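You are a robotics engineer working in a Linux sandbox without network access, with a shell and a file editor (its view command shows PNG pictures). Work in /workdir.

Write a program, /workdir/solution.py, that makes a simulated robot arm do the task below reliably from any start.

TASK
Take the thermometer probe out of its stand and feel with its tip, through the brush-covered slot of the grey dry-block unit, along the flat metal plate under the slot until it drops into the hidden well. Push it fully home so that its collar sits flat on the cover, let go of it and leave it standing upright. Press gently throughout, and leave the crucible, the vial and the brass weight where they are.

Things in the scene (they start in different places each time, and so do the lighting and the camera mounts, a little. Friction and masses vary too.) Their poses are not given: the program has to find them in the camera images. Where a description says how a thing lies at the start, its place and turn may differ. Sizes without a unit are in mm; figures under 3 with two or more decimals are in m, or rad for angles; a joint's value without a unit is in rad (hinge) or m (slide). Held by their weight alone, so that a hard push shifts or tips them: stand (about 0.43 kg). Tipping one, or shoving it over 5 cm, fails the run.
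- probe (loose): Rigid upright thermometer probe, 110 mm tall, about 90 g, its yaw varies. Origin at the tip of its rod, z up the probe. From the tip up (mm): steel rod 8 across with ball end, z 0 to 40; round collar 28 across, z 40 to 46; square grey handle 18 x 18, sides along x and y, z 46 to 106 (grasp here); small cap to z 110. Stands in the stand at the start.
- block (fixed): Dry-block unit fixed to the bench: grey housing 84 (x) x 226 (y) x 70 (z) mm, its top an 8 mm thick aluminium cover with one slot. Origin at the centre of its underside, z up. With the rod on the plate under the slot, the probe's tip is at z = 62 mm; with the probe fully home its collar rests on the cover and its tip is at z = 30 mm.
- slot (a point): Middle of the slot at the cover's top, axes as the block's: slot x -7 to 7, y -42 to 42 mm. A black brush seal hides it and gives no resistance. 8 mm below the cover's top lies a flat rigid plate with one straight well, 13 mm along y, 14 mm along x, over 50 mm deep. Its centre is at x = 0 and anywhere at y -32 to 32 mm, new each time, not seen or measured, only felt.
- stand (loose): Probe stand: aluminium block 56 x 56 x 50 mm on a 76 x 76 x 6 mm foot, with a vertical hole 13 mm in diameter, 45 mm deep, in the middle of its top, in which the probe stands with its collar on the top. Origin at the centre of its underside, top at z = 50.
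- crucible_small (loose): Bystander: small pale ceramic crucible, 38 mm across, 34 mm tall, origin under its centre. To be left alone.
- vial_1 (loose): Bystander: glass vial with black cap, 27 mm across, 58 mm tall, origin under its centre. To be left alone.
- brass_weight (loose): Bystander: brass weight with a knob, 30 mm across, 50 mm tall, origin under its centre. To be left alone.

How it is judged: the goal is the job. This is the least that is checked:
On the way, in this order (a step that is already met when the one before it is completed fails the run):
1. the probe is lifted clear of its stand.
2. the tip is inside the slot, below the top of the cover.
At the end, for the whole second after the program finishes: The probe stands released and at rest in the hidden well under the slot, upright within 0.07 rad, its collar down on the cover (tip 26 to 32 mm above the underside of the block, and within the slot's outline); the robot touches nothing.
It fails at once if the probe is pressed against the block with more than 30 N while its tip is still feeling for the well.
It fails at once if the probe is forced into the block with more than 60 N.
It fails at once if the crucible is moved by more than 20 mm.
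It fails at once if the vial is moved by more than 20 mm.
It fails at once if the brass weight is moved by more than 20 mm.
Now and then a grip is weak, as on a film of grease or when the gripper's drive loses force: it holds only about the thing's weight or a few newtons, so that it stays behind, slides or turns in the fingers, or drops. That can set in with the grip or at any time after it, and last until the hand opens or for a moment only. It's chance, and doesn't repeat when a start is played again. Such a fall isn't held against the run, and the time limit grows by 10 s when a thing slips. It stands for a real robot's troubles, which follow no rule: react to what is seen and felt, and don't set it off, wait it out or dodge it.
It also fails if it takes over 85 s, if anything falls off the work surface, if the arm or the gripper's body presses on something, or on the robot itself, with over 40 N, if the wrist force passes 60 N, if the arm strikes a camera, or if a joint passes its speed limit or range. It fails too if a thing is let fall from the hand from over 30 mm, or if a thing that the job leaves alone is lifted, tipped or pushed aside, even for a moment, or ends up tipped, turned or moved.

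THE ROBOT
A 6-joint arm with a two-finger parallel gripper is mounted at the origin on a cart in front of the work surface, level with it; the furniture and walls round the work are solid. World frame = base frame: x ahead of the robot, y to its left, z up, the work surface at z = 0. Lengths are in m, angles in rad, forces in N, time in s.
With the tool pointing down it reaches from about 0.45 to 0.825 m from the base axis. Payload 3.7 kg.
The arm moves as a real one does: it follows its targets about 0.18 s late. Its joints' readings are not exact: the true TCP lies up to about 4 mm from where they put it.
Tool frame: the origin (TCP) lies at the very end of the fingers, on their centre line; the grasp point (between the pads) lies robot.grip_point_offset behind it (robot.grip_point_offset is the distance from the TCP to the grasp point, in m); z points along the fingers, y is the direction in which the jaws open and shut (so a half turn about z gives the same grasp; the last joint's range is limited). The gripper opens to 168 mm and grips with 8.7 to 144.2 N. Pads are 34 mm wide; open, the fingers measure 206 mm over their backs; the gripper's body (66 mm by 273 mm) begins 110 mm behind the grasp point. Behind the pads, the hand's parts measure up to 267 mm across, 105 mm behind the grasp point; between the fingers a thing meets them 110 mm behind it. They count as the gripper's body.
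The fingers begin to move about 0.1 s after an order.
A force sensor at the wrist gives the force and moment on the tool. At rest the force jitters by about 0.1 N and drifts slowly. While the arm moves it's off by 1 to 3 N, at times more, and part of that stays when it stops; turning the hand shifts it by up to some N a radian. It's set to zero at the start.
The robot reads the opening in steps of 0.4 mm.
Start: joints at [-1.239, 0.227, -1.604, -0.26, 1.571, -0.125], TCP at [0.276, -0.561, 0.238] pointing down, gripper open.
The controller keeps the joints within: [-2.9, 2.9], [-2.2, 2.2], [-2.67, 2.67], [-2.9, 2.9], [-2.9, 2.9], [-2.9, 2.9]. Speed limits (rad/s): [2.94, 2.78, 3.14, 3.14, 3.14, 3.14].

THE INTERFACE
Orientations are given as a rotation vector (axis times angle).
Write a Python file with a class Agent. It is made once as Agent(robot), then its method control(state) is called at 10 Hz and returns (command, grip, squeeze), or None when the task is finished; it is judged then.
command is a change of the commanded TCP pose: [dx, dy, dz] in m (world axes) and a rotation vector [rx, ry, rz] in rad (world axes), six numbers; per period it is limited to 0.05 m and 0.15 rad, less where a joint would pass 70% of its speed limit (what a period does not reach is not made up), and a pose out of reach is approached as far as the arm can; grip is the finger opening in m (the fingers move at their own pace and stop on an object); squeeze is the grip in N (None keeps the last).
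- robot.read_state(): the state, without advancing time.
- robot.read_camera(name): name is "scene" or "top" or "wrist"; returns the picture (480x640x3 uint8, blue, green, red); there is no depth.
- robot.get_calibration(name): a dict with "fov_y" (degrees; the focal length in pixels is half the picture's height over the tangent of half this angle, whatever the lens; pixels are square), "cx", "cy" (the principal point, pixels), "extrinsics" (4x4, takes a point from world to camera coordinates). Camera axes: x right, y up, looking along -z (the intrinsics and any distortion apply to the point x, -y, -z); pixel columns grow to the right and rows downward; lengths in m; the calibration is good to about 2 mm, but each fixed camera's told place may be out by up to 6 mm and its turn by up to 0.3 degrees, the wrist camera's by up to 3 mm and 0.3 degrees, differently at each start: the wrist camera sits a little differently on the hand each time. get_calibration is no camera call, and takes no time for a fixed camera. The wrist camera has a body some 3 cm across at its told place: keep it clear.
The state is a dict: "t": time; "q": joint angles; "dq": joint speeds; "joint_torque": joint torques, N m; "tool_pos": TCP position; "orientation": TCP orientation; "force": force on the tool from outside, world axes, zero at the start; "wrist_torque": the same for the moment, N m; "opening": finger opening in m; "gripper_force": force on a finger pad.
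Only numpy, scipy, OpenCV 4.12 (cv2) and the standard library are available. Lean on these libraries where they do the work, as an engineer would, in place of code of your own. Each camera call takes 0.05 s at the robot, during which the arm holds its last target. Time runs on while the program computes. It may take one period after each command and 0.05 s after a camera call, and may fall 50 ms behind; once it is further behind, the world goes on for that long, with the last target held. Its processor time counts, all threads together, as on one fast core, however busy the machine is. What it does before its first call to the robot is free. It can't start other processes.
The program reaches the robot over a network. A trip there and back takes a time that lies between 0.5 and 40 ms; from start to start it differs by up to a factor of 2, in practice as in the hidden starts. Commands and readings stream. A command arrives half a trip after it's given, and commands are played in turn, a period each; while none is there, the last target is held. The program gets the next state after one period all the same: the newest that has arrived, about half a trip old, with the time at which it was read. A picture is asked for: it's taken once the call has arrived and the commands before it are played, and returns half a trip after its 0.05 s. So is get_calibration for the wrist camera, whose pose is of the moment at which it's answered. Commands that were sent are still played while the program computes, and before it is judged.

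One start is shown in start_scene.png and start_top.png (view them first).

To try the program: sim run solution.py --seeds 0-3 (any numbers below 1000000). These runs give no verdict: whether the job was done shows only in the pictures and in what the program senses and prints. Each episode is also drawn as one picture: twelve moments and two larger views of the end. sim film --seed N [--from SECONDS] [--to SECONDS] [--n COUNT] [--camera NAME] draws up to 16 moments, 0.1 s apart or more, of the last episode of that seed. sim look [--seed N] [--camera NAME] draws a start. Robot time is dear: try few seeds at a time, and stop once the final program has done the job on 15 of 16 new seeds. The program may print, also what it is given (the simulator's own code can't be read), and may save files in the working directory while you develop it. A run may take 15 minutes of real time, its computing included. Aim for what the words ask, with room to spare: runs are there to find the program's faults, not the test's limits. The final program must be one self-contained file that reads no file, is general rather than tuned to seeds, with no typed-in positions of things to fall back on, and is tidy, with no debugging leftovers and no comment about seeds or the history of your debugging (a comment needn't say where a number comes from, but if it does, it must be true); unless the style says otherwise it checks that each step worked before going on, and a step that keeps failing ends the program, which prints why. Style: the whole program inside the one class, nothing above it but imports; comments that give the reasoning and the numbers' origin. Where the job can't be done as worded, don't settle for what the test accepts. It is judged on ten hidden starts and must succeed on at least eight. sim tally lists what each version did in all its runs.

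```bash
cd /workdir; ls -la; sim --help; nproc; python3 -V
```

View /workdir/start_scene.png

View /workdir/start_top.png

```text
total 1036
drwxr-xr-x  3 agent agent   4096 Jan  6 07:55 .
drwxr-xr-x 23 root  root    4096 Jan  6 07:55 ..
drwxr-xr-x  2 agent agent   4096 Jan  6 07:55 pics
-rw-r--r--  1 agent agent 517285 Jan  1  1970 start_scene.png
-rw-r--r--  1 agent agent 525384 Jan  1  1970 start_top.png
usage: sim [-h] {run,look,film,tally} ...

positional arguments:
  {run,look,film,tally}

options:
  -h, --help            show this help message and exit
4
Python 3.13.15
```

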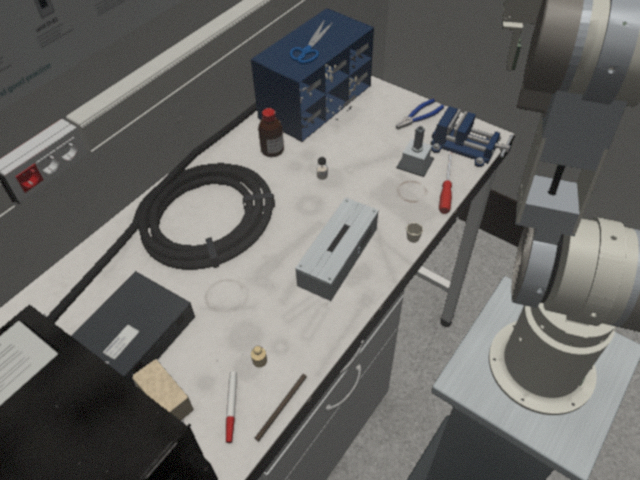

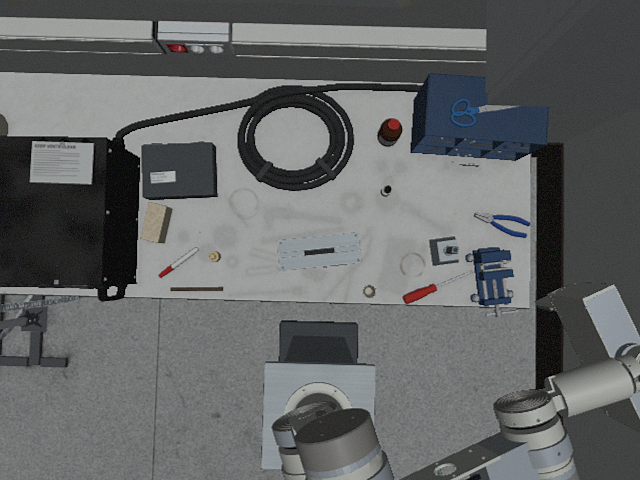

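```bash
cd /workdir; for c in run look film tally; do sim $c --help; done; for s in 1 2 3 4 5 6; do sim look --seed $s --camera top; done; sim look --seed 1 --camera wrist;  ls pics; python3 -c "import cv2,scipy;print(cv2.__version__,scipy.__version__)"
```

```text
usage: sim run [-h] [--seeds SEEDS] [--film] program

positional arguments:
  program

options:
  -h, --help     show this help message and exit
  --seeds SEEDS
  --film
usage: sim look [-h] [--seed SEED] [--camera CAMERA]

options:
  -h, --help       show this help message and exit
  --seed SEED
  --camera CAMERA
usage: sim film [-h] [--seed SEED] [--from START] [--to STOP] [--n N]
                [--camera CAMERA]

options:
  -h, --help       show this help message and exit
  --seed SEED
  --from START
  --to STOP
  --n N
  --camera CAMERA
usage: sim tally [-h] [program]

positional arguments:
  program

options:
  -h, --help  show this help message and exit
picture: /workdir/pics/look_1.png
picture: /workdir/pics/look_2.png
picture: /workdir/pics/look_3.png
picture: /workdir/pics/look_4.png
picture: /workdir/pics/look_5.png
picture: /workdir/pics/look_6.png
picture: /workdir/pics/look_7.png
look_1.png
look_2.png
look_3.png
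look_4.png
look_5.png
look_6.png
look_7.png
4.12.0 1.16.1
```

```bash
cd /workdir; python3 -c "
import cv2,numpy as np
I=[cv2.imread(f'pics/look_{i}.png') for i in range(1,8)]
print([i.shape for i in I])
cv2.imwrite('m.png',np.vstack([np.hstack(I[0:2]),np.hstack(I[2:4]),np.hstack(I[4:6])]))"
```

View /workdir/m.png

View /workdir/pics/look_7.png

```text
[(480, 640, 3), (480, 640, 3), (480, 640, 3), (480, 640, 3), (480, 640, 3), (480, 640, 3), (480, 640, 3)]
```

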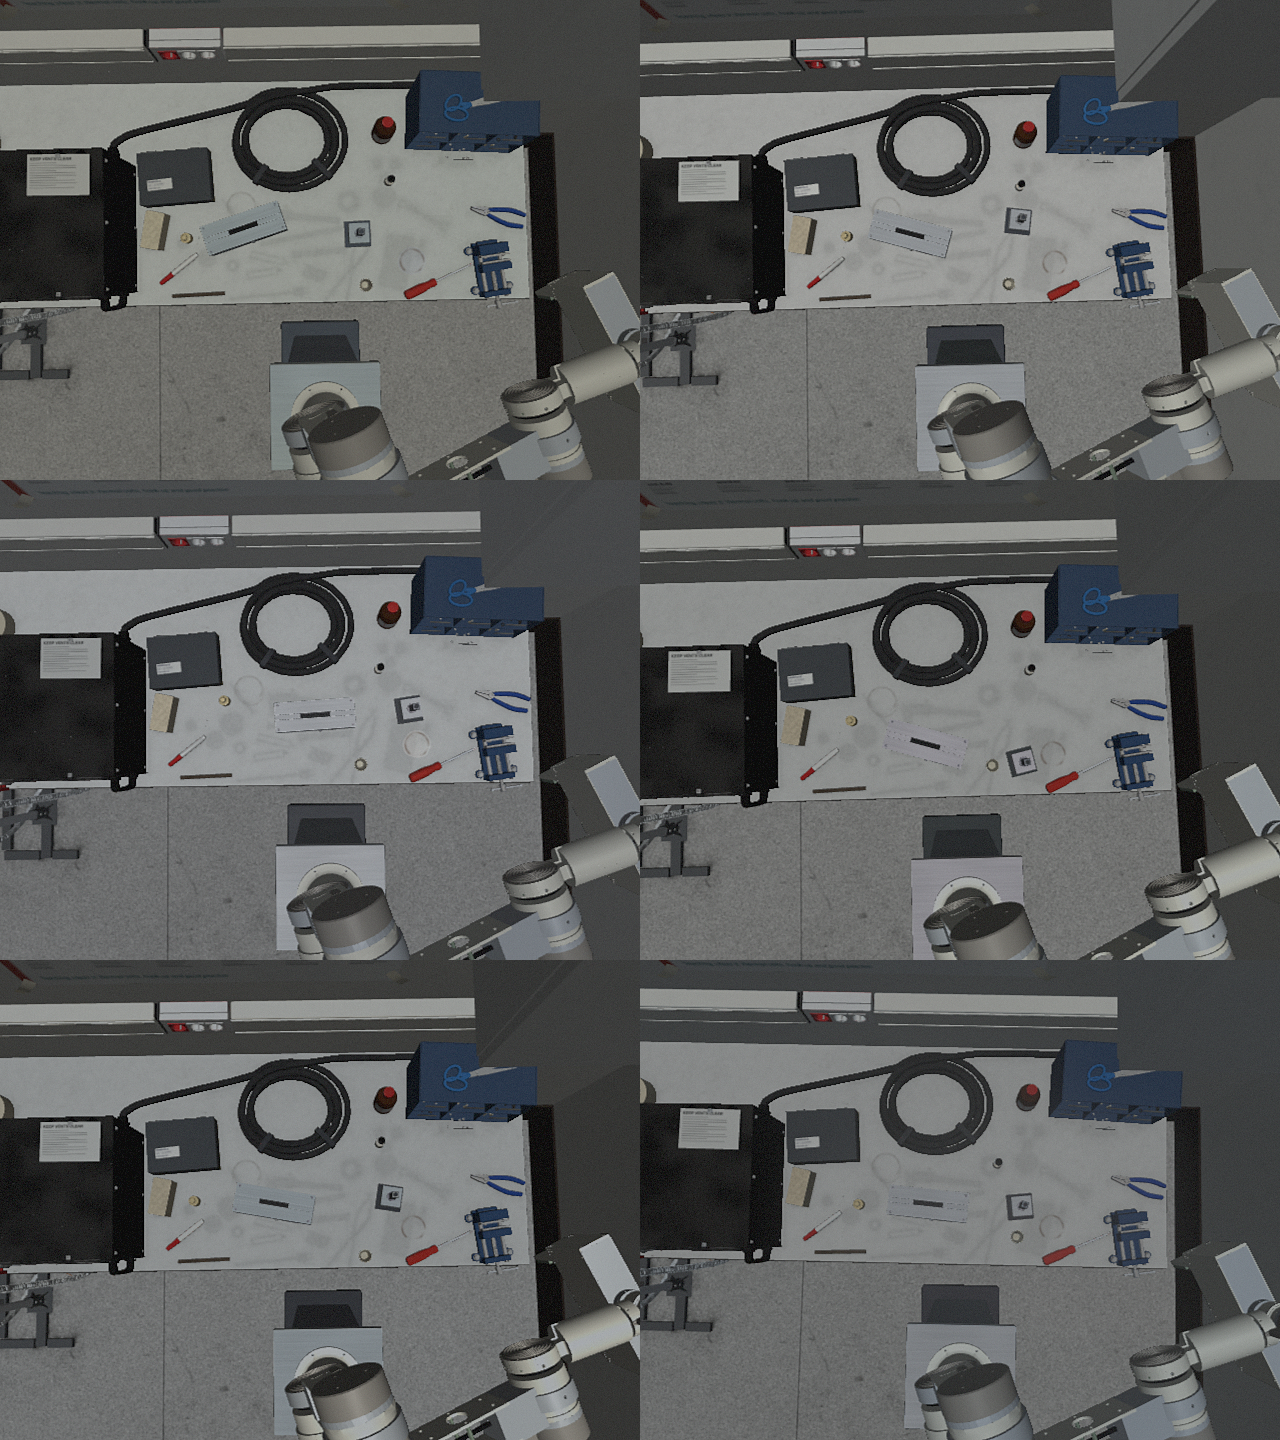

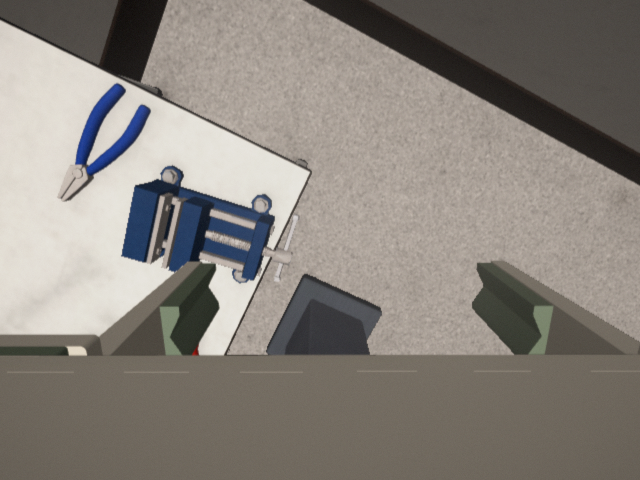

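```bash
cd /workdir; mkdir -p d; cat > p0.py <<'E'
import numpy as np, cv2, pickle, time
class Agent:
    def __init__(s, r):
        s.r=r
        np.set_printoptions(precision=4,suppress=True)
        print([a for a in dir(r) if not a.startswith('_')], r.grip_point_offset)
        print(r.read_state())
        D={}
        for n in ['top','scene','wrist']:
            c=r.get_calibration(n); print(n,c); print(np.linalg.inv(c['extrinsics']))
            D[n]=(r.read_camera(n),c)
        pickle.dump(D,open(f'/workdir/d/p0_{time.time():.0f}.pk','wb'))
    def control(s,st):
        return None
E
sim run p0.py --seeds 1; ls d
```

```text
seed 1: ran (1.47 s)
  peaks (forces smoothed over 0.04 s; joint_speed as a share of its limit): {'wrist_N': 0.03, 'joint_speed': 0.0}
  printed:
    ['IKError', 'get_calibration', 'grip_point_offset', 'read_camera', 'read_state'] 0.0115
    {'t': 0.0, 'q': array([-1.2391,  0.2272, -1.6042, -0.2595,  1.5708, -0.1251]), 'dq': array([-0.0002,  0.0003, -0.0015,  0.0003,  0.0014,  0.0012]), 'joint_torque': array([  0.0288, -44.8437,  37.074 ,  -8.8245,   0.0159,   0.0261]), 'tool_pos': array([ 0.2756, -0.5607,  0.238 ]), 'orientation': array([-2.6661,  1.6604,  0.0014]), 'force': array([0., 0., 0.]), 'wrist_torque': array([0.0088, 0.0058, 0.0033]), 'gripper_force': 0.0, 'opening': 0.167926}
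    top {'fov_y': 53.64832120586269, 'cx': 315.84489793261326, 'cy': 240.73203994760496, 'extrinsics': array([[-0.0193, -0.9998,  0.0057,  0.0351],
           [ 0.9989, -0.019 ,  0.0427, -0.4982],
           [-0.0426,  0.0065,  0.9991, -1.3591],
           [ 0.    ,  0.    ,  0.    ,  1.    ]])}
    [[-0.0193  0.9989 -0.0426  0.4404]
     [-0.9998 -0.019   0.0065  0.0345]
     [ 0.0057  0.0427  0.9991  1.3789]
     [ 0.      0.      0.      1.    ]]
    scene {'fov_y': 43.73403747566197, 'cx': 317.89468984710834, 'cy': 230.88358759071357, 'extrinsics': array([[-0.7755, -0.6314, -0.0044,  0.4476],
           [ 0.486 , -0.6014,  0.6342, -0.2766],
           [-0.403 ,  0.4896,  0.7732, -1.1243],
           [ 0.    ,  0.    ,  0.    ,  1.    ]])}
    [[-0.7755  0.486  -0.403   0.0284]
     [-0.6314 -0.6014  0.4896  0.6668]
     [-0.0044  0.6342  0.7732  1.0467]
     [ 0.      0.      0.      1.    ]]
    wrist {'fov_y': 67.44035541360546, 'cx': 318.4604285860361, 'cy': 239.19841069107807, 'extrinsics': array([[-0.8975, -0.4411,  0.0004,  0.0194],
           [ 0.4254, -0.8658, -0.2635, -0.5693],
           [ 0.1165, -0.2363,  0.9647, -0.6301],
           [ 0.    ,  0.    ,  0.    ,  1.    ]])}
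    [[-0.8975  0.4254  0.1165  0.333 ]
     [-0.4411 -0.8658 -0.2363 -0.6333]
     [ 0.0004 -0.2635  0.9647  0.4578]
     [ 0.      0.      0.      1.    ]]
1 run
p0_1799222235.pk
```

```bash
cd /workdir; python3 -c "
import cv2,numpy as np
I=[cv2.imread(f'pics/look_{i}.png') for i in range(1,7)]+[cv2.imread('start_top.png')]*2
I=[cv2.resize(i[165:305,190:470],None,fx=3,fy=3,interpolation=cv2.INTER_CUBIC) for i in I]
cv2.imwrite('m.png',np.vstack([np.hstack(I[k:k+2]) for k in (0,2,4,6)]))"
```

View /workdir/m.png

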